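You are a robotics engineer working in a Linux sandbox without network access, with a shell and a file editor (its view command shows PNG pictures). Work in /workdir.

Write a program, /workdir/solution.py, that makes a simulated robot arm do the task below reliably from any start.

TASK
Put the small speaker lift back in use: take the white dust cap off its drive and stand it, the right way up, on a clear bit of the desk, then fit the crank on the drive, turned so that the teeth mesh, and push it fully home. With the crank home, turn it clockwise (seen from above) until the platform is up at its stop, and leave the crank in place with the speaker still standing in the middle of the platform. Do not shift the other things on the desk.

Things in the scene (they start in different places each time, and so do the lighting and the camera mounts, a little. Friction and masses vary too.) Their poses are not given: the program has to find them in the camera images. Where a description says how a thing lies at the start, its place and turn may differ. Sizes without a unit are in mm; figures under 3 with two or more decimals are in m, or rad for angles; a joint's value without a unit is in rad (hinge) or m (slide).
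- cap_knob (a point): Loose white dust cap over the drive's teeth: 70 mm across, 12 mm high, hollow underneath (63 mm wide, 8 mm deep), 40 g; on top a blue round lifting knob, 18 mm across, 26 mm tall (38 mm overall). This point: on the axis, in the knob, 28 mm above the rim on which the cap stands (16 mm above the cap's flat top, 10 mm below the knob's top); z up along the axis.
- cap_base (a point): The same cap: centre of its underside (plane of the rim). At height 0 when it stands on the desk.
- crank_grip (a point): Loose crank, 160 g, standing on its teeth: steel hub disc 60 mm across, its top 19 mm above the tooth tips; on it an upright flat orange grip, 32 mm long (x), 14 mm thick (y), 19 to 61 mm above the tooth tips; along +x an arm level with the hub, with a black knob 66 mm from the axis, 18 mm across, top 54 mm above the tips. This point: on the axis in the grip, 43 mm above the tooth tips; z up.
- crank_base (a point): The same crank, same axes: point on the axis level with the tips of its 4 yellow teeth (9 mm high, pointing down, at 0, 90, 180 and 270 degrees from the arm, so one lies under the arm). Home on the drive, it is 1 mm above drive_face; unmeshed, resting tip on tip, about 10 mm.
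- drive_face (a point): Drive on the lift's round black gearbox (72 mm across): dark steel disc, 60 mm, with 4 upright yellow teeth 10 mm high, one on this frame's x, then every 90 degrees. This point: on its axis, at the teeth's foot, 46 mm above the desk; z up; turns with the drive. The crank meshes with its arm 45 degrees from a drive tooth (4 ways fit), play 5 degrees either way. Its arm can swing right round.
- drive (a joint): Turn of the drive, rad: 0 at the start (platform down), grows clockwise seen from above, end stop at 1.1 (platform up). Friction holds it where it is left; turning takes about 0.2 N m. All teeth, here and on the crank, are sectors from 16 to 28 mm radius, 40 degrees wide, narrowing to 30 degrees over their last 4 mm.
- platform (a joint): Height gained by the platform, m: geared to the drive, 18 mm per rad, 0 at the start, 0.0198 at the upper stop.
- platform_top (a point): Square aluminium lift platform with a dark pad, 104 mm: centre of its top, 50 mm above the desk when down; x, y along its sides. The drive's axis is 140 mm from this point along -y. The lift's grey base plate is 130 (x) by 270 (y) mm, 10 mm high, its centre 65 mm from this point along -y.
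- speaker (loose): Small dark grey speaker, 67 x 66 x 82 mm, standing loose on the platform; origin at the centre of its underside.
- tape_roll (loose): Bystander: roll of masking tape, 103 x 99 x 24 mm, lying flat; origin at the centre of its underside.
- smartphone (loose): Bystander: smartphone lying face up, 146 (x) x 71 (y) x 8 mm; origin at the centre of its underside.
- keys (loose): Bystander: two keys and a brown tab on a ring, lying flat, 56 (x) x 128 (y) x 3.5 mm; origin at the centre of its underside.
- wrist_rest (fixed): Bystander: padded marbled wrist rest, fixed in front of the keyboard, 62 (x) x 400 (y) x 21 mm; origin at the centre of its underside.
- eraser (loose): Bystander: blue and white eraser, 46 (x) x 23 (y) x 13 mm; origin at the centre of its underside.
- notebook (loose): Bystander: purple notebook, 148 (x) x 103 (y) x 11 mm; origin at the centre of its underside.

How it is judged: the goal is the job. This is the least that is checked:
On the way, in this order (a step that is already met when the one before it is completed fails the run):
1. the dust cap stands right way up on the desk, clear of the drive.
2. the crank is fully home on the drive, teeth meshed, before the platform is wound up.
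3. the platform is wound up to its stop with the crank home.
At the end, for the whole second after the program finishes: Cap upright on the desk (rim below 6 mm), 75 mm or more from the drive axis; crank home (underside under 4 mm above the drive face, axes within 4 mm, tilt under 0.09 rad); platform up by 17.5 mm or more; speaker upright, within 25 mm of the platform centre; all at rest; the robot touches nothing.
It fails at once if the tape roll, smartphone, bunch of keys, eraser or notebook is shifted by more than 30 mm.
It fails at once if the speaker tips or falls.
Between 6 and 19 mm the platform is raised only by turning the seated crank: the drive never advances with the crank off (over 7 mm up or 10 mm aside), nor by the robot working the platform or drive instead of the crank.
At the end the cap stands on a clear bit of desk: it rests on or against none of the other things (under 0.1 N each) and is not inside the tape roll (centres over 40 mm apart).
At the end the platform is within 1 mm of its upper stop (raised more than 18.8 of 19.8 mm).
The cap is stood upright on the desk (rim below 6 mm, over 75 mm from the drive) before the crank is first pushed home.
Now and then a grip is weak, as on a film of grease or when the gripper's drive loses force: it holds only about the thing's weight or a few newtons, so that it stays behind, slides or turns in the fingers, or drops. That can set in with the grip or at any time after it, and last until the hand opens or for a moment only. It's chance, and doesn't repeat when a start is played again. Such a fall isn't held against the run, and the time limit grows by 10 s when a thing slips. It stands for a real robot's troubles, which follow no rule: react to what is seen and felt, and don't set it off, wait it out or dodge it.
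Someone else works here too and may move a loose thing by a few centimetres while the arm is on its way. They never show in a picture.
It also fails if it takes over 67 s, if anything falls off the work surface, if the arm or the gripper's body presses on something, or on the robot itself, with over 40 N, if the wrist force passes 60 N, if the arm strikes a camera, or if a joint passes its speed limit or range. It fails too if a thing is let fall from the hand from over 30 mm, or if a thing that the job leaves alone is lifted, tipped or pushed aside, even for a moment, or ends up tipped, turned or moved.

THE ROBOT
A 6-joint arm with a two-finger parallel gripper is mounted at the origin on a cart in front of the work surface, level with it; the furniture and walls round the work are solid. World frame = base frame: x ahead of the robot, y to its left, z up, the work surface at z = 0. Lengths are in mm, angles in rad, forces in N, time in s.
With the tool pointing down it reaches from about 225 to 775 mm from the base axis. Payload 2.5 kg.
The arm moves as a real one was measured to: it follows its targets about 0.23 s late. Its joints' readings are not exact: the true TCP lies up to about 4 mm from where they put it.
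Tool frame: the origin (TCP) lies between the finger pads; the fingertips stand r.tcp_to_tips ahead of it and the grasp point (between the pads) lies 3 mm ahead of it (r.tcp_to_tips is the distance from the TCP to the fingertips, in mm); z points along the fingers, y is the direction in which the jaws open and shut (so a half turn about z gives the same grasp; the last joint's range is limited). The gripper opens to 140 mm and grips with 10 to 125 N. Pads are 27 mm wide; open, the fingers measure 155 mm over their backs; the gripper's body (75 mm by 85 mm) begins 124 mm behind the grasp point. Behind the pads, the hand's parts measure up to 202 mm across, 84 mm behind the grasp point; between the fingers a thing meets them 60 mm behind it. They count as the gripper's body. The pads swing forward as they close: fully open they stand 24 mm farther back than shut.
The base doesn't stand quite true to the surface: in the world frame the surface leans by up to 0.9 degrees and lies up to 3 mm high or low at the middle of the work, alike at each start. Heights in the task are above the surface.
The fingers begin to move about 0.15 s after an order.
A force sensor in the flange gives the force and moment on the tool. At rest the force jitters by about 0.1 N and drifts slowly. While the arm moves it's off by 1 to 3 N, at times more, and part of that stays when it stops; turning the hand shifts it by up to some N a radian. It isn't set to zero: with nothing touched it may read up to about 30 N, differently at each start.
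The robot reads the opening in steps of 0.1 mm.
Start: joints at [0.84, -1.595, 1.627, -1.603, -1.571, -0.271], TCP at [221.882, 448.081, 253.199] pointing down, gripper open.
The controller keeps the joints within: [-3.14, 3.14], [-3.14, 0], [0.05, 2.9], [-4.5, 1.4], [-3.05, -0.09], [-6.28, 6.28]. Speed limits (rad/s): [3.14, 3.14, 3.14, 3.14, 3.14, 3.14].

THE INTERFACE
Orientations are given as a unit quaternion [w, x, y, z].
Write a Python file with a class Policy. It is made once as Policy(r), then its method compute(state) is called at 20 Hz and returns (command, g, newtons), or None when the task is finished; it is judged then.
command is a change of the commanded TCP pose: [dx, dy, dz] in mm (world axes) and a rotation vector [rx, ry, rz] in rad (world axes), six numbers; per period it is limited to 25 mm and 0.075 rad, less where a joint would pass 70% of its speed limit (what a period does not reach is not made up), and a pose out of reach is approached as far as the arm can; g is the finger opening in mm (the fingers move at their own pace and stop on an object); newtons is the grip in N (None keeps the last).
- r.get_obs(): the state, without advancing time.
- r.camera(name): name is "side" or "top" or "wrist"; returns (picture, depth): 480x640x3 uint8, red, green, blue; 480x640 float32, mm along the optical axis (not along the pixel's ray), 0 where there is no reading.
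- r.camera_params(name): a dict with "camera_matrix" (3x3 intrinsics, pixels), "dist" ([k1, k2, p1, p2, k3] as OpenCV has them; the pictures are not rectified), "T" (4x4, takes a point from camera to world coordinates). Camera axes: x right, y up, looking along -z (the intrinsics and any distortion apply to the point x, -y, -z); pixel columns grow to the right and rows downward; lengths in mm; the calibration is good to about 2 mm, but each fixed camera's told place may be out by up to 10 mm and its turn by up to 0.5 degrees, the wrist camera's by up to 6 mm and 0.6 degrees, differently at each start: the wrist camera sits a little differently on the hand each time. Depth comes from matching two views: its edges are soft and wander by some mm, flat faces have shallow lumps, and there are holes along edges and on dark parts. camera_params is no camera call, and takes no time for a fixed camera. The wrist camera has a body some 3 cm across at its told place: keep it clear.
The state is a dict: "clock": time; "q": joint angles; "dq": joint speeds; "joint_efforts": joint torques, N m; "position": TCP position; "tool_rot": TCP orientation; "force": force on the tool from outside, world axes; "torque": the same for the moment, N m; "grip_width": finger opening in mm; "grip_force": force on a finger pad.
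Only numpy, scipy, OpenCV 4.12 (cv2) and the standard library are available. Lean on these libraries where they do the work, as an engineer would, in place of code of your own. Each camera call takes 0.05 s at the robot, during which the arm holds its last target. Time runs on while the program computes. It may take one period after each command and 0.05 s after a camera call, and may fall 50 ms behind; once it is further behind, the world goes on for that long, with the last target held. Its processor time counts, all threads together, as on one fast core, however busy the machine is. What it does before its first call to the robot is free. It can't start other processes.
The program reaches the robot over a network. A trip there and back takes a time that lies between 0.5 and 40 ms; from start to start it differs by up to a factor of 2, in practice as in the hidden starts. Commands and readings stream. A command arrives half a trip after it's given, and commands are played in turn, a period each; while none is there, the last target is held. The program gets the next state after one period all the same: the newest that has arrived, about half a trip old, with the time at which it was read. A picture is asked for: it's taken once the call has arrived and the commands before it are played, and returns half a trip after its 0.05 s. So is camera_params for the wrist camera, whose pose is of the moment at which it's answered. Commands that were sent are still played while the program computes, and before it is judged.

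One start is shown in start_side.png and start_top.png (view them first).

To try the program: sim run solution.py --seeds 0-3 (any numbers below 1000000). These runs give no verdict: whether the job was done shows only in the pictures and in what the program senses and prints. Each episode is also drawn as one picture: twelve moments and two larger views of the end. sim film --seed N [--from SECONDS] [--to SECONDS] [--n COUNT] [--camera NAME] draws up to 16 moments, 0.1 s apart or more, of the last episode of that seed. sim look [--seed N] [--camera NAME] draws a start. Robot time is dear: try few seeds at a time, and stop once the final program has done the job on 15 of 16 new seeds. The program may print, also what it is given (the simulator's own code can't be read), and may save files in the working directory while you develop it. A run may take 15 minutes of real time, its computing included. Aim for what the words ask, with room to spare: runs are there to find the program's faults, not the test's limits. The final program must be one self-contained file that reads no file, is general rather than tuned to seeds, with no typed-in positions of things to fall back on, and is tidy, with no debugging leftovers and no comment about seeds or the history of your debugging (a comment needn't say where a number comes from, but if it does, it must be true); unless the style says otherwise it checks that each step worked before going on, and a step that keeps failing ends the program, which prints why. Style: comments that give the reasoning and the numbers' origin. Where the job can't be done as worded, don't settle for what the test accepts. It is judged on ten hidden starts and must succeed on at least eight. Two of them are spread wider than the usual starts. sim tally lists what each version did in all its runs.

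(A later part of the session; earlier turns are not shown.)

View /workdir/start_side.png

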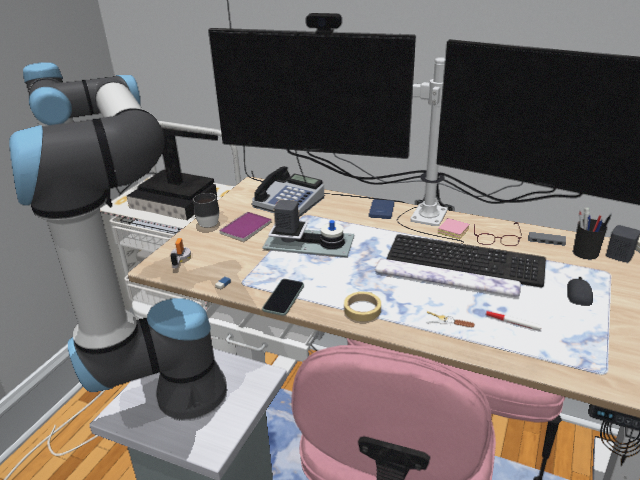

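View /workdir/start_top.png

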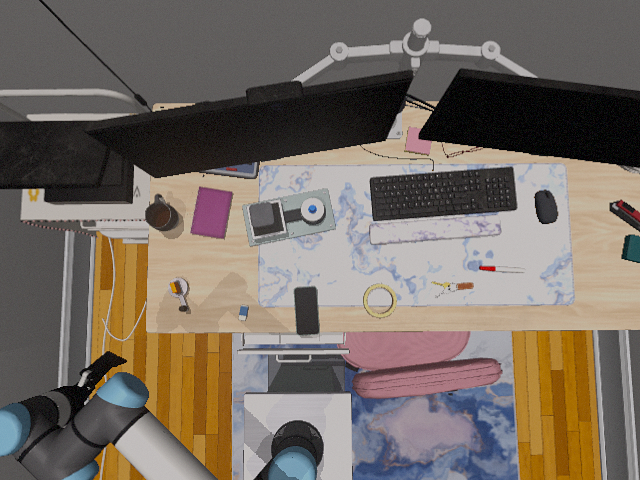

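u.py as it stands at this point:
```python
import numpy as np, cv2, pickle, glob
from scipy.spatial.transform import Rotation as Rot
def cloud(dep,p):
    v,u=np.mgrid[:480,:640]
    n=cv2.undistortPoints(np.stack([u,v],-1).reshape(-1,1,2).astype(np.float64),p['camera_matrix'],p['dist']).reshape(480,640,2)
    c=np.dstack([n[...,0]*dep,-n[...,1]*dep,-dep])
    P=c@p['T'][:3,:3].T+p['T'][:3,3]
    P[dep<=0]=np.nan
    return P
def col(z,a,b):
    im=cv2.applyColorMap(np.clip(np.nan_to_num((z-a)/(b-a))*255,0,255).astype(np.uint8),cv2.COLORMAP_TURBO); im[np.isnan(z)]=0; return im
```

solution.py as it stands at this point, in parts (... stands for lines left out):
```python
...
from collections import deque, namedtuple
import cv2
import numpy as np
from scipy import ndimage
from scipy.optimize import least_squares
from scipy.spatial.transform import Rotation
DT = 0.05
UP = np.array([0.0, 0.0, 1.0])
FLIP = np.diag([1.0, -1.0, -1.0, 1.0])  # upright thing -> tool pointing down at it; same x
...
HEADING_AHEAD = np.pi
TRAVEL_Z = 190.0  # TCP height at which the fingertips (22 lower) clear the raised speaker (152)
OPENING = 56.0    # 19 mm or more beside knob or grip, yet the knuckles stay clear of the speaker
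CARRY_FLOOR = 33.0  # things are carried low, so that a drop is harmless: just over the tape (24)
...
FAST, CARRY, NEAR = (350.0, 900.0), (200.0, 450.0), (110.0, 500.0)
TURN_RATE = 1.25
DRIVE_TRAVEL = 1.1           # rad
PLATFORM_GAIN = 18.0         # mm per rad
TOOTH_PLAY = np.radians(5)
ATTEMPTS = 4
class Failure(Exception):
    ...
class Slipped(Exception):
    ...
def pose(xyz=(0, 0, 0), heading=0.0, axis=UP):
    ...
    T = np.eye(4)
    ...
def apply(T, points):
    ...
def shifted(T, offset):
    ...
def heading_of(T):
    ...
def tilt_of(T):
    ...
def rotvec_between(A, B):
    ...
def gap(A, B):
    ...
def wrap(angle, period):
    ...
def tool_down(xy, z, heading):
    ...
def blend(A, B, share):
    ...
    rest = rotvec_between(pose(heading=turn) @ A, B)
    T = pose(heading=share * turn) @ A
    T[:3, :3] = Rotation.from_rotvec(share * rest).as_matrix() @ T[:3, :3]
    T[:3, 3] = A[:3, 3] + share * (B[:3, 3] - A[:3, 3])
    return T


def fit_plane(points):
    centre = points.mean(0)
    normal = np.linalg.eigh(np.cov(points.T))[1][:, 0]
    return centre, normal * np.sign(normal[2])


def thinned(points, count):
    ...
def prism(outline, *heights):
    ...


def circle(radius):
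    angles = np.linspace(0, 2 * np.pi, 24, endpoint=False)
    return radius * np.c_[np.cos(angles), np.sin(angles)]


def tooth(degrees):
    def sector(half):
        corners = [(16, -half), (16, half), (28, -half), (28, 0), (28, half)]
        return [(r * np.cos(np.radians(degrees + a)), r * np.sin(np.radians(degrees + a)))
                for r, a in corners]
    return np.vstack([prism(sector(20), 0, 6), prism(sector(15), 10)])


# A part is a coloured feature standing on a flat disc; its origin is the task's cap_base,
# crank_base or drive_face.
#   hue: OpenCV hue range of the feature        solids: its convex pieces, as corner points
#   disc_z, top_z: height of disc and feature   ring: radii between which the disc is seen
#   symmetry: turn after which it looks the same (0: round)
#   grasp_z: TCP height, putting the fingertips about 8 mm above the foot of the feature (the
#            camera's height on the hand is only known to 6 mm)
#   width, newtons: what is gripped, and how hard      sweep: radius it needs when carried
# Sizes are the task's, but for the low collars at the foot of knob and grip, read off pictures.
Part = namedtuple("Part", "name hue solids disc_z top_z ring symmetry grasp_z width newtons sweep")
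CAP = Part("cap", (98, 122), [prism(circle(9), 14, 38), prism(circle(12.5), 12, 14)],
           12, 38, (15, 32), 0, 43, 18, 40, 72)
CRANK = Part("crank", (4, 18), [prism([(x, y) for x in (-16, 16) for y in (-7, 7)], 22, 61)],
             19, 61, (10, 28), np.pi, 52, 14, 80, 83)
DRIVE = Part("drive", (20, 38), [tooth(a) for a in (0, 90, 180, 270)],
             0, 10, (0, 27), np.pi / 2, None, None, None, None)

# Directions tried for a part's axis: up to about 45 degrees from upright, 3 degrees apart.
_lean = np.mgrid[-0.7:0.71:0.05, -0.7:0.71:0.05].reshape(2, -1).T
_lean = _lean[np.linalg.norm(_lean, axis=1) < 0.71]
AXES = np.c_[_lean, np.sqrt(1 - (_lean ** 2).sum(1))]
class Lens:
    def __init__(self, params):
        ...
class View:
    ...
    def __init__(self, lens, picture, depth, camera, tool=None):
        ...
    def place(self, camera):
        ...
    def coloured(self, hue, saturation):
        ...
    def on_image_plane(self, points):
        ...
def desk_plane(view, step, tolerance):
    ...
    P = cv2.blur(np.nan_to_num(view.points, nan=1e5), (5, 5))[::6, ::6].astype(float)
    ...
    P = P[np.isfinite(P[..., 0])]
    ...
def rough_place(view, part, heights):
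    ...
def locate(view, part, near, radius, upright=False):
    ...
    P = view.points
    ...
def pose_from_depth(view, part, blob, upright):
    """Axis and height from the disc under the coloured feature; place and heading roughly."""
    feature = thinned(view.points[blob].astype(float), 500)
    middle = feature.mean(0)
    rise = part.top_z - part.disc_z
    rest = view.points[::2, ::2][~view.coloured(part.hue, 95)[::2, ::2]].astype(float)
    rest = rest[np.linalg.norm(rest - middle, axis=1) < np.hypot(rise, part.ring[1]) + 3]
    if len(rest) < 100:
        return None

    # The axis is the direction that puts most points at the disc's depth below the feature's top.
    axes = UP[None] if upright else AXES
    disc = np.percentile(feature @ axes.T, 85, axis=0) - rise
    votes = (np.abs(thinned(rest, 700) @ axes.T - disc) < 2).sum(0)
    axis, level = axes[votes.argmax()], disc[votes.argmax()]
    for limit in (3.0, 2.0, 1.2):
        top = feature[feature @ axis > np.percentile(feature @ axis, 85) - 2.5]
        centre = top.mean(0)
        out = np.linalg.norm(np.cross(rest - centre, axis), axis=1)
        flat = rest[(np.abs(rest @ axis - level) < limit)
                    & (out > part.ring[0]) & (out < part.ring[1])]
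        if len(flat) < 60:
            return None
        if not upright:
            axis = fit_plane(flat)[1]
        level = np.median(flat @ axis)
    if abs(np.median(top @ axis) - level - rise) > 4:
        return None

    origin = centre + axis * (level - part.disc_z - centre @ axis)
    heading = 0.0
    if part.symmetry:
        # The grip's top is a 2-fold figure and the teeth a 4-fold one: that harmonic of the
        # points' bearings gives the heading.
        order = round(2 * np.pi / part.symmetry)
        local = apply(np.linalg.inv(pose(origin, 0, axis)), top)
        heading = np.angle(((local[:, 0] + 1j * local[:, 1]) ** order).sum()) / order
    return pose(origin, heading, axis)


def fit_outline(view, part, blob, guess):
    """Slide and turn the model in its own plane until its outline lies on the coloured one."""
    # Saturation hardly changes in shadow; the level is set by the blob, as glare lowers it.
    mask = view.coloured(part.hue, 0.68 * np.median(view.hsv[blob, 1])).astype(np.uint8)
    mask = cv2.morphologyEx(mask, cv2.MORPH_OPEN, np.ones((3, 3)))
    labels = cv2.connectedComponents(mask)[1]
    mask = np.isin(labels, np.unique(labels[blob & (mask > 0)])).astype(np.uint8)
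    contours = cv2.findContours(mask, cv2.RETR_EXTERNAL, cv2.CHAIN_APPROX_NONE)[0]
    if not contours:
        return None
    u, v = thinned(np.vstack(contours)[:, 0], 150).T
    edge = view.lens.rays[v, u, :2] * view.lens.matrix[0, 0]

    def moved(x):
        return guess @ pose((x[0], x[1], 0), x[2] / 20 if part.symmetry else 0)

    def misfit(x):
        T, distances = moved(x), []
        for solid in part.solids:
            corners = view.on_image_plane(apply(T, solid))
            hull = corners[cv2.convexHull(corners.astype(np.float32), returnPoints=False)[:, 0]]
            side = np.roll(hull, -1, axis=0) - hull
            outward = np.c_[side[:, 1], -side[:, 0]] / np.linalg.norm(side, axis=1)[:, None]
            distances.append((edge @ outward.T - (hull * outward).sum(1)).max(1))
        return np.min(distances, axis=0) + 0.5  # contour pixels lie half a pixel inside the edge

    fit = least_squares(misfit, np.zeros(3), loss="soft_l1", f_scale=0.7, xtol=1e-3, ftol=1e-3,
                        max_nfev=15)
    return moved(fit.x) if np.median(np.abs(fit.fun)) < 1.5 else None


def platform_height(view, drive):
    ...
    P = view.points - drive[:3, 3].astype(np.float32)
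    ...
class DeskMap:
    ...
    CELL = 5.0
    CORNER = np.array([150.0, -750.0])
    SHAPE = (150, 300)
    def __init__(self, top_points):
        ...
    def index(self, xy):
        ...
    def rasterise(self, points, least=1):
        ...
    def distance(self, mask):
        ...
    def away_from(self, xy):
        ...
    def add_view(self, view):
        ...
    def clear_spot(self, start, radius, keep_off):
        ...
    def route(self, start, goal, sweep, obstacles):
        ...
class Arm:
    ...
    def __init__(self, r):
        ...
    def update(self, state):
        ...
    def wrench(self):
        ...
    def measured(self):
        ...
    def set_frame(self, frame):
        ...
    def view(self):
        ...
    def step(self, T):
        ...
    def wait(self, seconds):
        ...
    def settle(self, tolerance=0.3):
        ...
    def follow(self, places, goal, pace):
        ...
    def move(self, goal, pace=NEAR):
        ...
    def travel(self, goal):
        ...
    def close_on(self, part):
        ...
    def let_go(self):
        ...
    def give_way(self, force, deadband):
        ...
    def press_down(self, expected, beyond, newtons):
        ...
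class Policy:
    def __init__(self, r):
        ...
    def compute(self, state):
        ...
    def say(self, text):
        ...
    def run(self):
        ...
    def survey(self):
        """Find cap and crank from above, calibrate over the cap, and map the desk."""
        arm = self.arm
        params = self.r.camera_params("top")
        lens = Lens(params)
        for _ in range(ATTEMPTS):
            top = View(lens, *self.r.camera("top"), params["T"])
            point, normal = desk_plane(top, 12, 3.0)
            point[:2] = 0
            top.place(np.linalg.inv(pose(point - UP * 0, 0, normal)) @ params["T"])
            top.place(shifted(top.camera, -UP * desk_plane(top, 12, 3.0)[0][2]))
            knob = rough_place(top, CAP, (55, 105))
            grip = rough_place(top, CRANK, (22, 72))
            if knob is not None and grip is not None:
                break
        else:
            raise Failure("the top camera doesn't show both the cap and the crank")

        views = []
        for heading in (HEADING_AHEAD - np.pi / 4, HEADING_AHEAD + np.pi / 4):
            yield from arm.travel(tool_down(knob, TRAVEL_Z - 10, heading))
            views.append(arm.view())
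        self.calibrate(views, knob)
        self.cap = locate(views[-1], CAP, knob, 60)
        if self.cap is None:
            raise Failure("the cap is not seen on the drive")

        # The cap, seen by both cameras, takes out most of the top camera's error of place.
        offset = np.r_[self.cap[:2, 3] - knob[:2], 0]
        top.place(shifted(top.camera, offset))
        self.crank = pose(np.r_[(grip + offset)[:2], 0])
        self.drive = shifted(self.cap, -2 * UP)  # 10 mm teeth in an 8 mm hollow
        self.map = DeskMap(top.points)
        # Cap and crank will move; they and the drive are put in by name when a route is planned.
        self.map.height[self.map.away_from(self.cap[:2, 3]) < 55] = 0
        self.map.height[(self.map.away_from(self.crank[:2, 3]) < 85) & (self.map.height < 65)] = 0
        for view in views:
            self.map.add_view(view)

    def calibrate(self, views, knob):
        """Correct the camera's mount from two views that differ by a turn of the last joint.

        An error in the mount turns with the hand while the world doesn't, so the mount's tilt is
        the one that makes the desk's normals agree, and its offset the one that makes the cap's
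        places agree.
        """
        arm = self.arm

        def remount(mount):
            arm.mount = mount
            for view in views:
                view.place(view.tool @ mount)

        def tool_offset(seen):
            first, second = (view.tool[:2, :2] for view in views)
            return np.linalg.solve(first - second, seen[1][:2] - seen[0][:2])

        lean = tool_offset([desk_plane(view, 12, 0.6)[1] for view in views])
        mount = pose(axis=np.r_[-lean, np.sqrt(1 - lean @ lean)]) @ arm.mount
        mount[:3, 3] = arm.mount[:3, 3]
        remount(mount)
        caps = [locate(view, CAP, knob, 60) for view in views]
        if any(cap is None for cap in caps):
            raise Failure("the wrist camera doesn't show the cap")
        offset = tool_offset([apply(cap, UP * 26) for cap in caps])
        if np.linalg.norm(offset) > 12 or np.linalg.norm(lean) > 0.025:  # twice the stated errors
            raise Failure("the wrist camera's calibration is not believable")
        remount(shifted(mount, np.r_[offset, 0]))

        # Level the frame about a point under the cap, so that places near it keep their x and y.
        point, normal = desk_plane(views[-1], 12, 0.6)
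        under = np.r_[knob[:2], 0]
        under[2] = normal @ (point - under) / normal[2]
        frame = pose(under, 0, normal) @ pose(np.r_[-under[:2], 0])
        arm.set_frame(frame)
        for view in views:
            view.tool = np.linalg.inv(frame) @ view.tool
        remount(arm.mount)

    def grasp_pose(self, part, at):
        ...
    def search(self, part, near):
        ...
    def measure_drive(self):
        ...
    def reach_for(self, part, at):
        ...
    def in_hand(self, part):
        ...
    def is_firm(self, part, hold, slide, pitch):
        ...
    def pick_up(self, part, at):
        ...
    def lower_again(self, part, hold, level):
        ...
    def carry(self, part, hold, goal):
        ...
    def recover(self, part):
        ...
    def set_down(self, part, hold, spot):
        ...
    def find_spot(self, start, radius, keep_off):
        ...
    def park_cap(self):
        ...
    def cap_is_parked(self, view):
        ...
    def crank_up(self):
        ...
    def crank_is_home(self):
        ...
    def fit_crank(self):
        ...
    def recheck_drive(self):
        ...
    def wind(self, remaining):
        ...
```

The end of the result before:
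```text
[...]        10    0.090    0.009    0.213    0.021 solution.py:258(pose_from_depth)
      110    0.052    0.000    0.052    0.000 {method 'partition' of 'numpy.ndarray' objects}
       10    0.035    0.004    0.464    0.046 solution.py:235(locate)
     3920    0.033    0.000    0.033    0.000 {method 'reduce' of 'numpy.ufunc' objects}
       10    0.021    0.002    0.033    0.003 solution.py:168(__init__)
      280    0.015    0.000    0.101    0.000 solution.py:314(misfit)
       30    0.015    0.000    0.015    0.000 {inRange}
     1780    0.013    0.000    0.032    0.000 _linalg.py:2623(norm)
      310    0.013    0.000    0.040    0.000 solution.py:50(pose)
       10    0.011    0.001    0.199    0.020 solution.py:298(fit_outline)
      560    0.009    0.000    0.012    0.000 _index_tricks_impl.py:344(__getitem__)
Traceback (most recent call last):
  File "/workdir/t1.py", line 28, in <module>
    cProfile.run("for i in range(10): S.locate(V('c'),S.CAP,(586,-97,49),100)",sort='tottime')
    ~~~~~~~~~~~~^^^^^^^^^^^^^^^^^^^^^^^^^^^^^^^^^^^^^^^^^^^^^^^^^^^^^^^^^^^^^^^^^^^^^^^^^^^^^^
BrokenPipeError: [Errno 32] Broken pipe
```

```bash
cd /workdir; sed -i '/^ls=S.least/,$d' t1.py; sed -n '1,8p' t1.py > t2.py; cat >> t2.py <<'E'
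S.np_median=None
src=open('solution.py').read().replace('< 1.5 else None','< 9 else None');exec(src,S.__dict__)
out=[]
for t,part in (('d',S.CAP),('f',S.CAP),('e',S.CAP),('o',S.CRANK),('p',S.CRANK),('q',S.CRANK)):
    v=V(t);T=S.locate(v,part,v.tool[:3,3],100)
    def px(P):
        l=(P-v.camera[:3,3])@v.camera[:3,:3];return cv2.projectPoints(l*[1,-1,-1],np.zeros(3),np.zeros(3),L.matrix,L.dist)[0][:,0]
    c=px(S.apply(T,np.array([[0,0,35.]])))[0].astype(int)-50
    ims=[D[t][1][...,::-1],cv2.applyColorMap(v.hsv[...,1],cv2.COLORMAP_TURBO)]
    im=np.vstack([cv2.resize(i[c[1]:c[1]+100,c[0]+15:c[0]+85],None,fx=5,fy=5,interpolation=0) for i in ims])
    for s in part.solids: cv2.polylines(im,[cv2.convexHull(((px(S.apply(T,s))-c-[15,0]+.5)*5).astype(np.int32))],True,(0,255,0))
    out.append(im)
cv2.imwrite('m.png',np.hstack(out))
E
python3 t2.py
```

View /workdir/m.png

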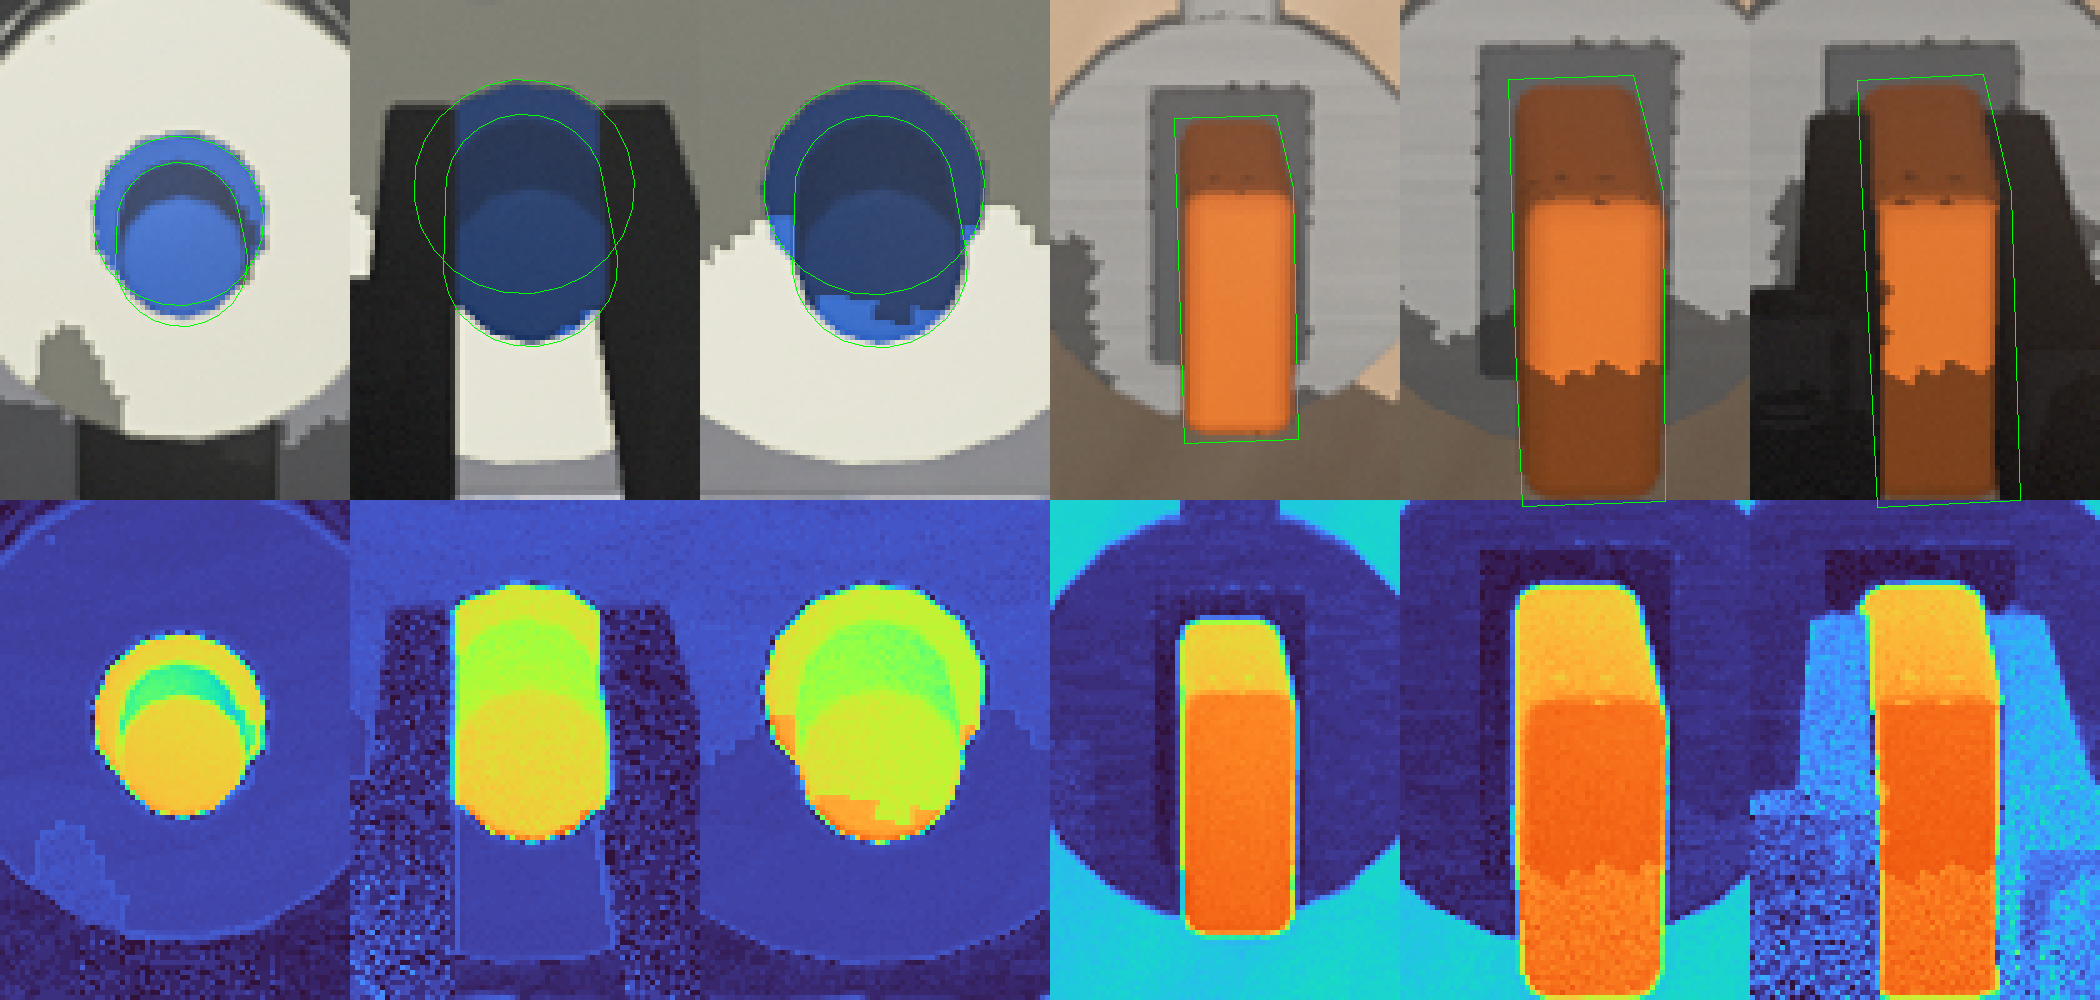

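```bash
cd /workdir; python3 - <<'E'
s=open('solution.py').read()
s=s.replace('''def tooth(degrees):''','''def grip(foot):
    """The crank's grip: 32 by 14 mm, its edges rounded by about 2 mm."""
    def slab(x, y):
        return [(sx * a, sy * b) for sx in (-1, 1) for sy in (-1, 1)
                for a, b in ((x, y - 1.3), (x - 1.3, y))]
    return np.vstack([prism(slab(16, 7), foot, 59.7), prism(slab(14.7, 5.7), 61)])


def tooth(degrees):''')
s=s.replace('[prism([(x, y) for x in (-16, 16) for y in (-7, 7)], 22, 61)]','[grip(foot=24)]')
s=s.replace('''    mask = view.coloured(part.hue, 0.68 * np.median(view.hsv[blob, 1])).astype(np.uint8)
''','''    # The knob stands on white; the grip must be told from the wood, of the same hue.
    share = 0.42 if part is CAP else 0.66
    mask = view.coloured(part.hue, share * np.median(view.hsv[blob, 1])).astype(np.uint8)
''')
s=s.replace("    return moved(fit.x) if np.median(np.abs(fit.fun)) < 1.5 else None","    # In the hand, the pads hide two pixels of either side.\n    return moved(fit.x) if np.median(np.abs(fit.fun)) < 3 else None")
s=s.replace('''    rest = view.points[::2, ::2][~view.coloured(part.hue, 95)[::2, ::2]].astype(float)
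    rest = rest[np.linalg.norm(rest - middle, axis=1) < np.hypot(rise, part.ring[1]) + 3]
''','''    u, v, w, h = cv2.boundingRect(blob.astype(np.uint8))
    window = np.s_[max(0, v - 70):v + h + 70:2, max(0, u - 70):u + w + 70:2]
    rest = view.points[window][~view.coloured(part.hue, 95)[window]].astype(float)
    rest = rest[np.linalg.norm(rest - middle, axis=1) < np.hypot(rise, part.ring[1]) + 3]
''').replace("disc = np.percentile(feature @ axes.T, 85, axis=0) - rise","disc = np.percentile(axes @ thinned(feature, 150).T, 85, axis=1) - rise")
s=s.replace("            point[:2] = 0\n            top.place(np.linalg.inv(pose(point - UP * 0, 0, normal)) @ params[\"T\"])\n            top.place(shifted(top.camera, -UP * desk_plane(top, 12, 3.0)[0][2]))\n","            top.place(np.linalg.inv(levelled(point, normal, point[:2])) @ params[\"T\"])\n")
s=s.replace('''        # Level the frame about a point under the cap, so that places near it keep their x and y.
        point, normal = desk_plane(views[-1], 12, 0.6)
        under = np.r_[knob[:2], 0]
        under[2] = normal @ (point - under) / normal[2]
        frame = pose(under, 0, normal) @ pose(np.r_[-under[:2], 0])
''','''        frame = levelled(*desk_plane(views[-1], 12, 0.6), knob[:2])
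''')
s=s.replace('''def fit_plane(points):''','''def levelled(point, normal, about):
    """Frame whose z = 0 is the given plane, and in which places near `about` keep their x, y."""
    pivot = np.r_[about, 0.0]
    return pose(pivot + UP * (normal @ (point - pivot)) / normal[2], 0, normal) @ pose(-pivot)


def fit_plane(points):''')
s=s.replace("            grip = rough_place(top, CRANK","            handle = rough_place(top, CRANK").replace("and grip is not None","and handle is not None").replace("(grip + offset)","(handle + offset)")
open('solution.py','w').write(s)
E
sed -n '1,8p' t1.py > t2.py; cat >> t2.py <<'E'
ls=S.least_squares;C=[]
def l2(*a,**k):
    f=ls(*a,**k);C.append(f.cost);return f
S.least_squares=l2
for foot in (21,22,23,24,25,26):
    S.CRANK.solids[0]=S.grip(foot);C.clear()
    R=[(np.linalg.inv(V(t).tool)@S.locate(V(t),S.CRANK,V(t).tool[:3,3],100))[:3,3] for t in 'nopqr'];print(foot,np.array(C),R[2:])
for r in (11.5,12,12.5):
  for h in (13,14,15):
    S.CAP.solids[1]=S.prism(S.circle(r),12,h);C.clear()
    R=[S.locate(V(t),S.CAP,V(t).tool[:3,3],100)[:2,3] for t in 'bcdef'];print(r,h,np.array(C),*R)
E
python3 t2.py
```

```text
21 [ 19.09  25.9   40.04 216.65 218.26] [array([-5.08, -4.42, 50.84]), array([-4.93, -3.52, 50.9 ]), array([-4.85, -3.38, 50.76])]
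22 [ 17.43  23.13  34.36 211.1  212.55] [array([-4.96, -4.43, 50.84]), array([-4.82, -3.55, 50.9 ]), array([-4.8 , -3.39, 50.76])]
23 [ 15.89  20.61  29.65 206.55 207.7 ] [array([-4.84, -4.43, 50.84]), array([-4.69, -3.53, 50.9 ]), array([-4.68, -3.39, 50.76])]
24 [ 14.54  18.6   26.68 203.51 204.66] [array([-4.72, -4.44, 50.85]), array([-4.57, -3.55, 50.9 ]), array([-4.55, -3.46, 50.76])]
25 [ 13.45  17.27  25.88 202.63 203.71] [array([-4.61, -4.45, 50.85]), array([-4.41, -3.56, 50.9 ]), array([-4.43, -3.47, 50.76])]
26 [ 12.7   16.64  27.11 203.69 204.96] [array([-4.5 , -4.46, 50.85]), array([-4.33, -3.58, 50.9 ]), array([-4.32, -3.53, 50.76])]
11.5 13 [ 29.09  28.54  32.77  58.76 118.52] [583.68 -99.98] [590.01 -99.92] [590.06 -93.69] [589.76 -99.91] [589.85 -99.85]
11.5 14 [ 27.21  26.87  31.22  55.41 122.23] [583.68 -99.97] [590.01 -99.93] [590.06 -93.69] [589.76 -99.91] [589.85 -99.76]
11.5 15 [ 25.54  25.22  29.63  51.85 125.77] [583.66 -99.96] [590.   -99.93] [590.1  -93.68] [589.76 -99.91] [589.84 -99.85]
12 13 [ 19.74  15.86  19.86  34.8  148.93] [ 583.73 -100.28] [590.32 -99.89] [590.   -93.38] [590.05 -99.83] [590.11 -99.82]
12 14 [ 17.9   14.16  18.13  31.07 153.35] [ 583.73 -100.28] [590.31 -99.89] [589.98 -93.4 ] [590.05 -99.83] [590.12 -99.84]
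12 15 [ 16.23  12.55  16.41  27.51 157.88] [ 583.73 -100.27] [590.32 -99.89] [590.   -93.38] [590.05 -99.84] [590.12 -99.81]
12.5 13 [ 17.82  12.05  14.52  25.75 188.8 ] [ 583.84 -100.68] [590.67 -99.84] [589.84 -93.02] [590.39 -99.73] [590.43 -99.86]
12.5 14 [ 16.99  11.17  13.27  23.56 194.08] [ 583.82 -100.65] [590.66 -99.85] [589.85 -93.04] [590.36 -99.74] [590.43 -99.85]
12.5 15 [ 16.65  10.58  12.38  22.7  199.35] [ 583.81 -100.58] [590.63 -99.85] [589.87 -93.1 ] [590.31 -99.76] [590.43 -99.85]
```

```bash
cd /workdir; sed -i 's/grip(foot=24)/grip(foot=25)/; s/circle(12.5), 12, 14)/circle(12.5), 12, 15)/' solution.py; python3 mkdev.py True; sim run dev.py --seeds 1
```

```text
seed 1: ran (35.93 s, 0.28 s of it while the program computed)
  peaks (forces smoothed over 0.04 s; joint_speed as a share of its limit): {'wrist_N': 22.03, 'joint_speed': 0.46}
  printed:
    log 219624567
       loc cap [ 586.35 -100.8    50.15] h 360.0 tilt 0.9 tool [-16.39  -5.69 129.94] 64ms
       loc cap [590.48 -97.56  50.19] h 360.0 tilt 0.8 tool [  0.43 -16.89 129.81] 48ms
       loc cap [587.46 -96.8   47.72] h 360.0 tilt 0.1 tool [  2.7  -13.92 129.81] 44ms
       loc cap [587.39 -96.78  47.62] h 0.0 tilt 0.1 tool [ 0.05 -0.   72.18] 40ms
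       loc cap [587.42 -96.75  47.5 ] h 360.0 tilt 0.2 tool [ 0.01  0.09 43.37] 40ms
       loc cap [587.39 -96.81  60.66] h 360.0 tilt 0.2 tool [ 0.06  0.03 43.17] 40ms
       loc cap [ 517.71 -237.21   46.07] h 360.0 tilt 0.2 tool [-0.01 -0.06 43.22] 48ms
       loc cap [ 518.22 -238.2    -0.19] h 0.0 tilt 0.1 tool [ -0.75  -0.67 110.7 ] 40ms
     14.2 s  the cap stands on the desk
       loc drive [587.8  -96.5   46.03] h 34.8 tilt 0.0 tool [-0.44  0.16 79.85] 40ms
       loc crank [443.46 310.57  -1.33] h 298.1 tilt 0.3 tool [  1.2    3.89 191.32] 36ms
       loc crank [443.39 311.02  -1.47] h 299.2 tilt 0.1 tool [ 0.44  0.16 95.22] 56ms
       loc crank [443.4  311.01  -1.63] h 299.3 tilt 0.2 tool [-0.07  0.08 52.39] 48ms
       loc crank [443.55 311.32  11.17] h 302.1 tilt 0.3 tool [ 0.1   0.47 52.5 ] 44ms
       loc crank [587.43 -96.05  65.76] h 352.3 tilt 0.0 tool [ 0.07  0.36 52.56] 48ms
       loc crank [587.75 -96.1   46.54] h 352.4 tilt 0.4 tool [ 0.47  0.42 52.4 ] 28ms
     29.6 s  the crank is pushed home (0.5 mm over the face, felt: True)
       loc crank [587.52 -96.34  46.83] h 282.1 tilt 0.1 tool [  0.57  -0.28 106.23] 32ms
     34.6 s  the crank is home, the platform up by 19.7 mm
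     34.6 s  done
    mount [2.27 2.97 0.  ] [-0.09  0.17  0.  ] desk [-0.83 -0.31]
seed 1 drawn, picture: /workdir/pics/film_5_1.png
1 run
```

View /workdir/pics/film_5_1.png

```bash
cd /workdir; cat > tr.py <<'E'
from u import *
import sys
np.set_printoptions(suppress=True,precision=2,linewidth=220)
L=pickle.load(open(f'd/run_{sys.argv[1]}.pkl','rb'));a,b=map(float,sys.argv[2:4]);k=int(sys.argv[4]) if len(sys.argv)>4 else 2
for st,T,n in [s for s in L['states'] if a<=s[0]['clock']<=b][::k]:
    R=Rot.from_quat(st['tool_rot'],scalar_first=True).as_matrix()
    print('%.2f'%st['clock'],st['position'],T[:3,3]-st['position'],'h %.1f %.1f'%(np.degrees(np.arctan2(R[1,0],R[0,0]))%360,np.degrees(np.arctan2(T[1,0],T[0,0]))%360),st['force'],'%.2f'%st['torque'][2],'%.1f %.0f'%(st['grip_width'],st['grip_force']),'/'.join(n[2:-1]))
E
python3 tr.py 219624567 27 34; python3 tr.py 219624567 11 13.5
```

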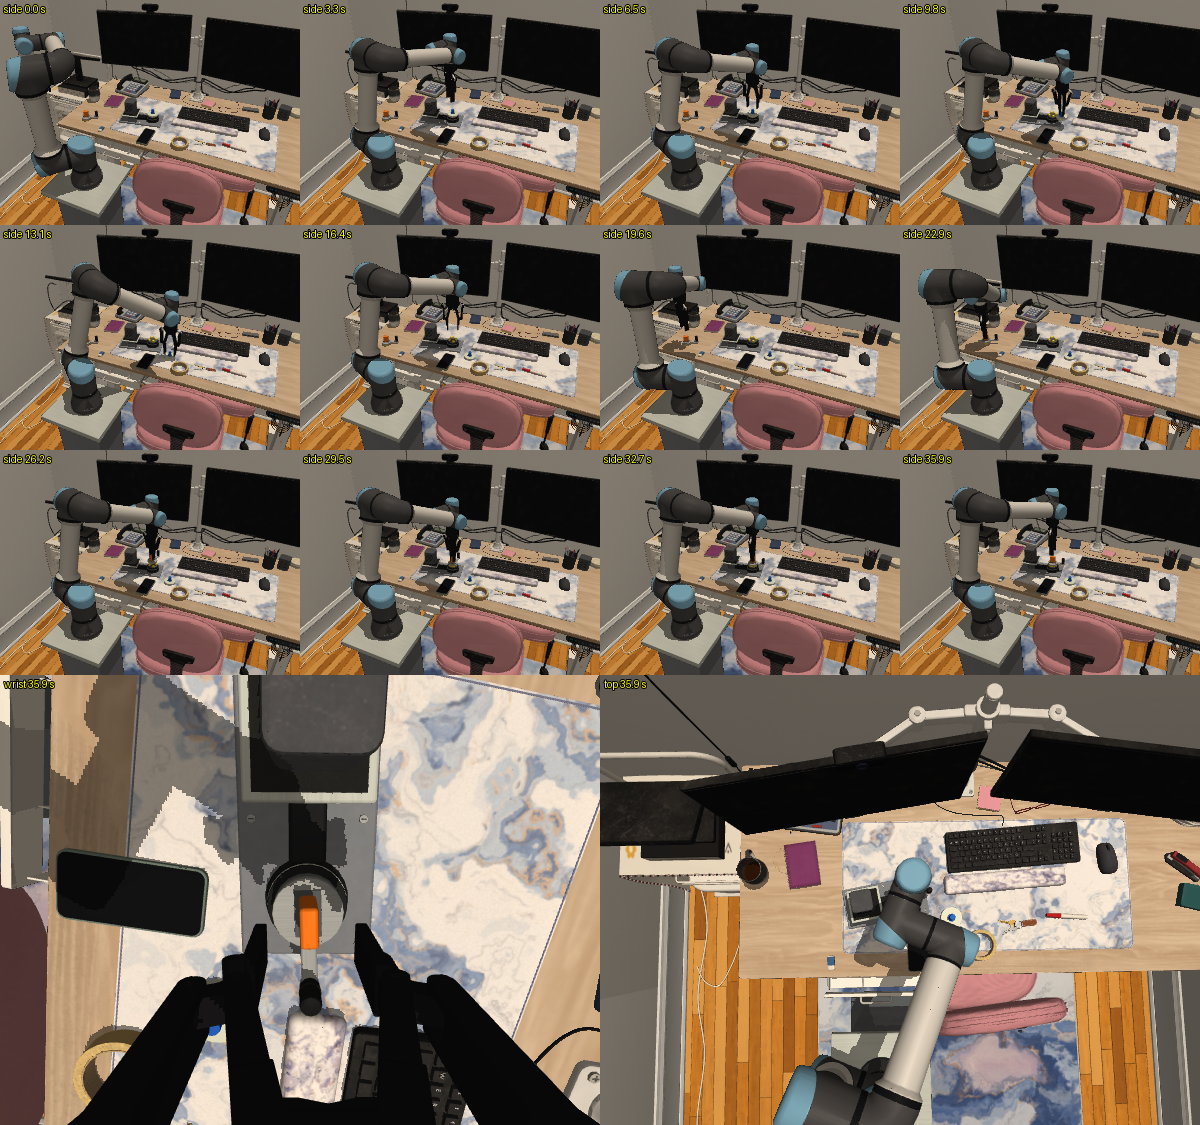

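```text
27.00 [585.8  -97.01 115.14] [ 0.17 -0.05 -1.09] h 169.8 169.8 [ 1.06  1.39 -4.91] -0.03 11.0 79 fit_crank/settle
27.10 [585.82 -97.01 114.41] [ 0.15 -0.06 -0.36] h 169.8 169.8 [ 1.11  1.09 -4.74] -0.04 11.0 79 fit_crank/settle
27.20 [585.83 -97.02 114.1 ] [ 0.14 -0.05 -0.39] h 169.8 169.8 [ 1.17  0.97 -4.69] -0.03 11.0 79 fit_crank/press_down
27.30 [585.86 -97.01 113.88] [ 0.13 -0.04 -0.88] h 169.8 169.8 [ 1.06  1.11 -4.89] -0.05 11.0 79 fit_crank/press_down
27.40 [585.86 -97.01 113.46] [ 0.14 -0.05 -1.16] h 169.8 169.8 [ 1.17  1.52 -4.87] -0.03 11.0 79 fit_crank/press_down
27.50 [585.87 -97.01 112.91] [ 0.14 -0.04 -1.3 ] h 169.8 169.8 [ 0.67  1.04 -4.8 ] -0.00 11.0 79 fit_crank/press_down
27.60 [585.87 -97.   112.26] [ 0.14 -0.05 -1.36] h 169.8 169.8 [ 1.02  1.22 -4.55] -0.03 11.0 79 fit_crank/press_down
27.70 [585.88 -96.99 111.59] [ 0.14 -0.05 -1.39] h 169.8 169.8 [ 1.22  1.15 -4.31] -0.03 11.0 79 fit_crank/press_down
27.80 [585.89 -96.99 110.9 ] [ 0.15 -0.04 -1.39] h 169.8 169.8 [ 0.93  1.43 -4.28] -0.02 11.0 79 fit_crank/press_down
27.90 [585.9  -96.99 110.2 ] [ 0.15 -0.04 -1.4 ] h 169.8 169.8 [ 1.25  1.55 -4.67] -0.03 11.0 79 fit_crank/press_down
28.00 [585.91 -96.98 109.51] [ 0.15 -0.05 -1.4 ] h 169.8 169.8 [ 1.14  1.45 -4.17] -0.03 11.0 79 fit_crank/press_down
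28.10 [585.92 -96.98 108.8 ] [ 0.15 -0.04 -1.4 ] h 169.8 169.8 [ 1.71  1.56 -4.15] -0.02 11.0 79 fit_crank/press_down
28.20 [585.93 -96.98 108.11] [ 0.15 -0.04 -1.4 ] h 169.8 169.8 [ 1.59  1.72 -4.67] -0.03 11.0 79 fit_crank/press_down
28.30 [585.94 -96.98 107.41] [ 0.15 -0.04 -1.4 ] h 169.8 169.8 [ 1.74  1.35 -4.71] -0.04 11.0 79 fit_crank/press_down
28.40 [585.95 -96.97 106.71] [ 0.15 -0.04 -1.41] h 169.8 169.8 [ 1.84  0.86 -4.63] -0.03 11.0 79 fit_crank/press_down
28.50 [585.96 -96.97 106.01] [ 0.14 -0.04 -1.41] h 169.8 169.8 [ 1.59  0.94 -4.15] -0.03 11.0 79 fit_crank/press_down
28.60 [585.97 -96.97 105.31] [ 0.15 -0.04 -1.41] h 169.8 169.8 [ 1.48  0.75 -4.4 ] -0.02 11.0 79 fit_crank/press_down
28.70 [585.98 -96.96 104.61] [ 0.14 -0.05 -1.41] h 169.8 169.8 [ 1.18  1.05 -5.11] -0.03 11.0 79 fit_crank/press_down
28.80 [585.99 -96.96 103.91] [ 0.15 -0.04 -1.41] h 169.8 169.8 [ 1.24  1.22 -4.47] -0.03 11.0 79 fit_crank/press_down
28.90 [586.   -96.96 103.21] [ 0.15 -0.04 -1.41] h 169.8 169.8 [ 1.36  1.73 -4.79] -0.03 11.0 79 fit_crank/press_down
29.00 [586.01 -96.95 102.51] [ 0.15 -0.05 -1.4 ] h 169.8 169.8 [ 1.64  1.85 -4.42] -0.04 11.0 79 fit_crank/press_down
29.10 [586.02 -96.94 101.81] [ 0.15 -0.05 -1.4 ] h 169.8 169.8 [ 1.59  2.01 -5.  ] -0.05 11.0 79 fit_crank/press_down
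29.20 [586.15 -96.97 101.46] [ 0.03 -0.01 -1.76] h 169.8 169.8 [-1.54  3.18  5.08] -0.02 11.0 80 fit_crank/press_down
29.30 [586.33 -97.04 101.33] [-0.17  0.05 -0.57] h 169.8 169.8 [-4.22  3.81 12.19] -0.02 11.0 80 fit_crank/press_down
29.40 [586.43 -97.07 101.34] [-0.26  0.08 -0.59] h 169.8 169.8 [-4.17  3.6  11.83] -0.01 11.0 80 fit_crank/press_down/wait
29.50 [586.39 -97.06 101.39] [-0.23  0.07 -0.64] h 169.8 169.8 [-2.94  3.22  9.22] -0.00 11.0 80 fit_crank/press_down/wait
29.66 [586.37 -97.05 101.42] [-0.2   0.06 -0.66] h 169.8 169.4 [-1.87  2.91  7.47] -0.01 11.0 80 wind
29.76 [586.39 -97.06 101.43] [-0.23  0.08 -0.69] h 169.7 167.3 [-1.35  2.27  6.11] 0.02 11.0 80 wind
29.86 [586.5  -97.13 101.44] [-0.33  0.16 -0.73] h 168.9 163.8 [0.99 1.51 5.53] 0.05 11.0 80 wind
29.96 [586.49 -97.12 101.43] [-0.31  0.16 -0.77] h 166.9 160.4 [-0.5   2.51  6.71] 0.14 11.0 80 wind
30.06 [586.37 -97.03 101.42] [-0.19  0.08 -0.8 ] h 164.3 156.9 [-2.06  1.96  8.42] 0.21 11.0 80 wind
30.16 [586.38 -97.03 101.41] [-0.19  0.1  -0.79] h 161.1 153.5 [-2.34  2.09  8.01] 0.17 11.0 80 wind
30.26 [586.39 -97.03 101.4 ] [-0.19  0.1  -0.8 ] h 157.9 150.1 [-1.82  1.88  8.27] 0.17 11.0 80 wind
30.36 [586.39 -97.04 101.4 ] [-0.19  0.13 -0.81] h 154.5 146.6 [-0.69  1.86  8.62] 0.17 11.0 80 wind
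30.46 [586.4  -97.05 101.4 ] [-0.19  0.14 -0.81] h 151.1 143.2 [-0.89  1.06  7.95] 0.16 11.0 80 wind
30.56 [586.4  -97.05 101.4 ] [-0.19  0.16 -0.81] h 147.6 139.8 [-1.3   0.73  8.75] 0.16 11.0 80 wind
30.66 [586.41 -97.05 101.4 ] [-0.19  0.17 -0.81] h 144.2 136.3 [-1.37  0.6   8.9 ] 0.17 11.0 80 wind
30.76 [586.41 -97.05 101.4 ] [-0.18  0.17 -0.81] h 140.8 132.9 [-1.6   0.3   8.32] 0.16 11.0 80 wind
30.86 [586.42 -97.04 101.4 ] [-0.18  0.18 -0.8 ] h 137.3 129.4 [-1.22 -0.77  9.06] 0.16 11.0 80 wind
30.96 [586.42 -97.04 101.4 ] [-0.17  0.18 -0.79] h 133.9 126.0 [-0.7  -0.84  8.42] 0.18 11.0 80 wind
31.06 [586.42 -97.04 101.4 ] [-0.17  0.19 -0.79] h 130.5 122.6 [-1.35 -0.82  8.18] 0.16 11.0 80 wind
31.16 [586.43 -97.04 101.41] [-0.16  0.19 -0.81] h 127.0 119.1 [-1.58 -1.38  8.06] 0.18 11.0 80 wind
31.26 [586.43 -97.04 101.4 ] [-0.15  0.2  -0.81] h 123.6 115.7 [-1.22 -1.72  9.28] 0.18 11.0 80 wind
31.36 [586.44 -97.04 101.4 ] [-0.15  0.2  -0.81] h 120.1 112.3 [-1.08 -2.15  9.41] 0.16 11.0 80 wind
31.46 [586.44 -97.04 101.4 ] [-0.14  0.21 -0.8 ] h 116.7 108.8 [-1.23 -2.38  9.27] 0.16 11.0 80 wind
31.56 [586.45 -97.04 101.4 ] [-0.15  0.21 -0.79] h 113.3 108.0 [-1.21 -2.36  9.62] 0.15 11.0 80 wind
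31.66 [586.45 -97.04 101.4 ] [-0.14  0.21 -0.78] h 110.7 107.1 [-1.15 -2.91  8.31] 0.15 11.0 80 wind
31.76 [586.46 -97.04 101.41] [-0.15  0.21 -0.78] h 109.0 106.2 [-1.3  -2.85  8.55] 0.15 11.0 80 wind
31.86 [586.45 -97.04 101.4 ] [-0.14  0.22 -0.78] h 107.7 105.4 [-2.27 -3.44  8.99] 0.17 11.0 80 wind
31.96 [586.46 -97.04 101.4 ] [-0.14  0.22 -0.78] h 106.6 104.5 [-1.35 -2.73  8.5 ] 0.13 11.0 80 wind
32.06 [586.46 -97.05 101.4 ] [-0.14  0.23 -0.78] h 105.7 103.7 [-1.24 -3.4   8.72] 0.15 11.0 80 wind
32.16 [586.46 -97.05 101.4 ] [-0.13  0.22 -0.78] h 104.8 102.8 [-1.82 -3.67  8.39] 0.16 11.0 80 wind
32.26 [586.46 -97.06 101.41] [-0.14  0.23 -0.79] h 103.9 101.9 [-1.82 -4.01  8.63] 0.13 11.0 80 wind
32.36 [586.46 -97.04 101.41] [-0.13  0.21 -0.78] h 103.1 101.1 [-2.29 -3.36  9.16] 0.15 11.0 80 wind
32.46 [586.45 -96.94 101.4 ] [-0.11  0.11 -0.77] h 102.2 100.2 [-2.75 -2.12 10.15] 0.32 11.0 80 wind
32.56 [586.35 -96.76 101.39] [-0.01 -0.06 -0.74] h 101.4 99.4 [-4.13 -1.56 10.7 ] 0.46 11.0 80 wind
32.66 [586.3  -96.68 101.4 ] [ 0.04 -0.14 -0.72] h 100.5 98.5 [-4.21 -1.8  10.89] 0.94 11.0 81 wind
32.76 [586.29 -96.66 101.41] [ 0.04 -0.16 -0.73] h 99.8 100.5 [-4.86 -1.99 11.4 ] 1.40 11.0 82 wind/wait
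32.86 [586.29 -96.65 101.41] [ 0.04 -0.17 -0.73] h 100.0 100.5 [-4.47 -2.3  11.02] 1.17 11.0 81 wind/wait
32.96 [586.29 -96.66 101.41] [ 0.04 -0.16 -0.72] h 100.3 100.5 [-4.23 -1.88 10.77] 0.96 11.0 81 let_go/wait
33.06 [586.29 -96.67 101.41] [ 0.04 -0.16 -0.73] h 100.4 100.5 [-4.34 -2.14 10.82] 0.87 11.0 81 let_go/wait
33.16 [586.33 -96.78 100.83] [-0.   -0.04 -0.15] h 100.5 100.5 [ 2.33 -4.16 -2.57] -0.04 31.3 0 let_go/wait
33.26 [586.33 -96.82 100.7 ] [-0.   -0.01 -0.02] h 100.5 100.5 [ 2.46 -4.18 -2.34] -0.05 54.8 0 let_go/wait
33.36 [586.33 -96.82 100.71] [-0.03 -0.02  2.47] h 100.5 100.5 [ 2.27 -4.05 -2.28] -0.05 56.0 0 move/follow
33.46 [586.25 -96.81 101.4 ] [-0.07 -0.07  9.28] h 100.5 100.5 [ 2.35 -4.   -3.01] -0.06 56.0 0 move/follow
33.56 [586.17 -96.83 104.54] [-0.14 -0.11 17.14] h 100.5 100.5 [ 2.06 -3.57 -3.58] -0.05 56.0 0 move/follow
33.66 [586.13 -96.88 111.09] [-0.27 -0.12 21.59] h 100.5 100.5 [ 2.99 -3.22 -3.42] -0.04 56.0 0 move/follow
33.76 [586.11 -96.96 120.01] [-0.4  -0.1  23.67] h 100.5 100.5 [ 2.94 -3.73 -3.88] -0.06 56.0 0 move/follow
33.86 [586.05 -97.05 130.08] [-0.47 -0.05 22.09] h 100.5 100.5 [ 3.25 -3.4  -3.53] -0.07 56.0 0 move/follow
33.96 [585.98 -97.12 139.99] [-0.45  0.   15.68] h 100.5 100.5 [ 3.39 -5.   -3.27] -0.04 56.0 0 move/follow
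11.04 [ 516.69 -237.97   79.38] [  0.15   0.17 -21.45] h 180.0 180.0 [-0.24  1.59 -2.36] -0.04 14.9 40 set_down/lower_again/move/follow
11.14 [ 516.79 -237.96   70.44] [  0.16   0.2  -20.37] h 180.0 180.0 [ 0.35  1.64 -3.32] -0.01 14.9 40 set_down/lower_again/move/follow
11.24 [ 516.85 -237.88   61.3 ] [  0.14   0.13 -14.09] h 180.0 180.0 [ 0.08  2.23 -3.35] -0.02 14.9 40 set_down/lower_again/move/follow
11.34 [ 516.86 -237.77   54.3 ] [ 0.13  0.03 -7.09] h 180.0 180.0 [ 0.24  2.89 -3.11] -0.04 14.9 40 set_down/lower_again/settle
11.44 [ 516.89 -237.73   50.37] [ 0.1  -0.02 -3.16] h 180.0 180.0 [ 0.22  0.97 -3.47] -0.05 14.9 40 set_down/lower_again/settle
11.54 [ 516.91 -237.72   48.54] [ 0.08 -0.03 -1.33] h 180.0 180.0 [ 0.22  1.66 -2.96] -0.04 14.9 40 set_down/lower_again/settle
11.64 [ 516.94 -237.72   47.75] [ 0.05 -0.03 -0.54] h 180.0 180.0 [ 0.57  1.55 -3.11] -0.03 14.9 40 set_down/lower_again/settle
11.74 [ 516.96 -237.73   47.4 ] [ 0.04 -0.01 -0.9 ] h 180.0 180.0 [ 0.67  1.54 -3.15] -0.03 14.9 40 set_down/lower_again/press_down
11.84 [ 516.97 -237.73   47.05] [ 0.04 -0.01 -1.24] h 180.0 180.0 [ 0.13  0.95 -2.85] -0.02 14.9 40 set_down/lower_again/press_down
11.94 [ 516.98 -237.73   46.53] [ 0.04 -0.01 -1.43] h 180.0 180.0 [ 0.43  1.12 -3.05] -0.02 14.9 40 set_down/lower_again/press_down
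12.04 [ 516.99 -237.73   45.91] [ 0.04 -0.01 -1.51] h 180.0 180.0 [ 0.83  1.1  -2.99] -0.01 14.9 40 set_down/lower_again/press_down
12.14 [ 516.99 -237.72   45.24] [ 0.05 -0.01 -1.54] h 180.0 180.0 [ 0.32  1.46 -3.08] -0.04 14.9 40 set_down/lower_again/press_down
12.24 [ 517.   -237.71   44.56] [ 0.05 -0.01 -1.55] h 180.0 180.0 [ 0.3   1.69 -2.58] -0.04 14.9 40 set_down/lower_again/press_down
12.34 [ 517.01 -237.71   43.87] [ 0.05 -0.01 -1.56] h 180.0 180.0 [ 0.49  1.29 -2.77] -0.02 14.9 40 set_down/lower_again/press_down
12.44 [ 517.07 -237.75   43.27] [ 0.    0.03 -1.67] h 180.0 180.0 [-1.45  2.35  4.55] -0.02 14.9 41 set_down/lower_again/press_down
12.54 [ 517.33 -237.94   43.16] [-0.26  0.22 -1.55] h 180.0 180.0 [-3.56  4.   12.12] -0.01 14.9 41 set_down/lower_again/press_down/wait
12.64 [ 517.5  -238.06   43.09] [-0.43  0.34 -1.49] h 180.0 180.0 [-4.66  4.94 16.55] -0.01 14.9 42 set_down/lower_again/press_down/wait
12.74 [ 517.59 -238.12   43.06] [-0.52  0.4  -1.46] h 180.0 180.0 [-5.19  5.08 18.58] 0.00 14.9 42 set_down/lower_again/press_down/wait
12.84 [ 517.63 -238.15   43.05] [-0.56  0.43 -1.45] h 180.0 180.0 [-5.24  5.51 19.01] -0.01 14.9 42 set_down/let_go/wait
12.94 [ 517.49 -238.02   42.6 ] [-0.42  0.3  -1.  ] h 180.0 180.0 [ 0.44  2.34 -2.02] -0.02 22.8 0 set_down/let_go/wait
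13.04 [ 517.08 -237.72   41.71] [-0.01 -0.   -0.11] h 180.0 180.0 [ 0.2   1.44 -1.86] -0.02 47.7 0 set_down/let_go/wait
13.14 [ 517.06 -237.71   41.66] [-0.06 -0.03  4.42] h 180.0 180.0 [ 0.26  1.49 -1.88] -0.02 56.0 0 move/follow
13.24 [ 516.95 -237.66   42.9 ] [-0.14 -0.15 16.6 ] h 180.0 180.0 [ 0.81  1.9  -3.03] -0.02 56.0 0 move/follow
13.34 [ 516.8  -237.69   48.53] [-0.31 -0.25 33.35] h 180.0 180.0 [ 1.03  1.41 -4.1 ] -0.04 56.0 0 move/follow
13.44 [ 516.77 -237.83   60.79] [-0.55 -0.2  39.69] h 180.0 180.0 [-0.57  1.53 -4.43] -0.06 56.0 0 move/follow
```

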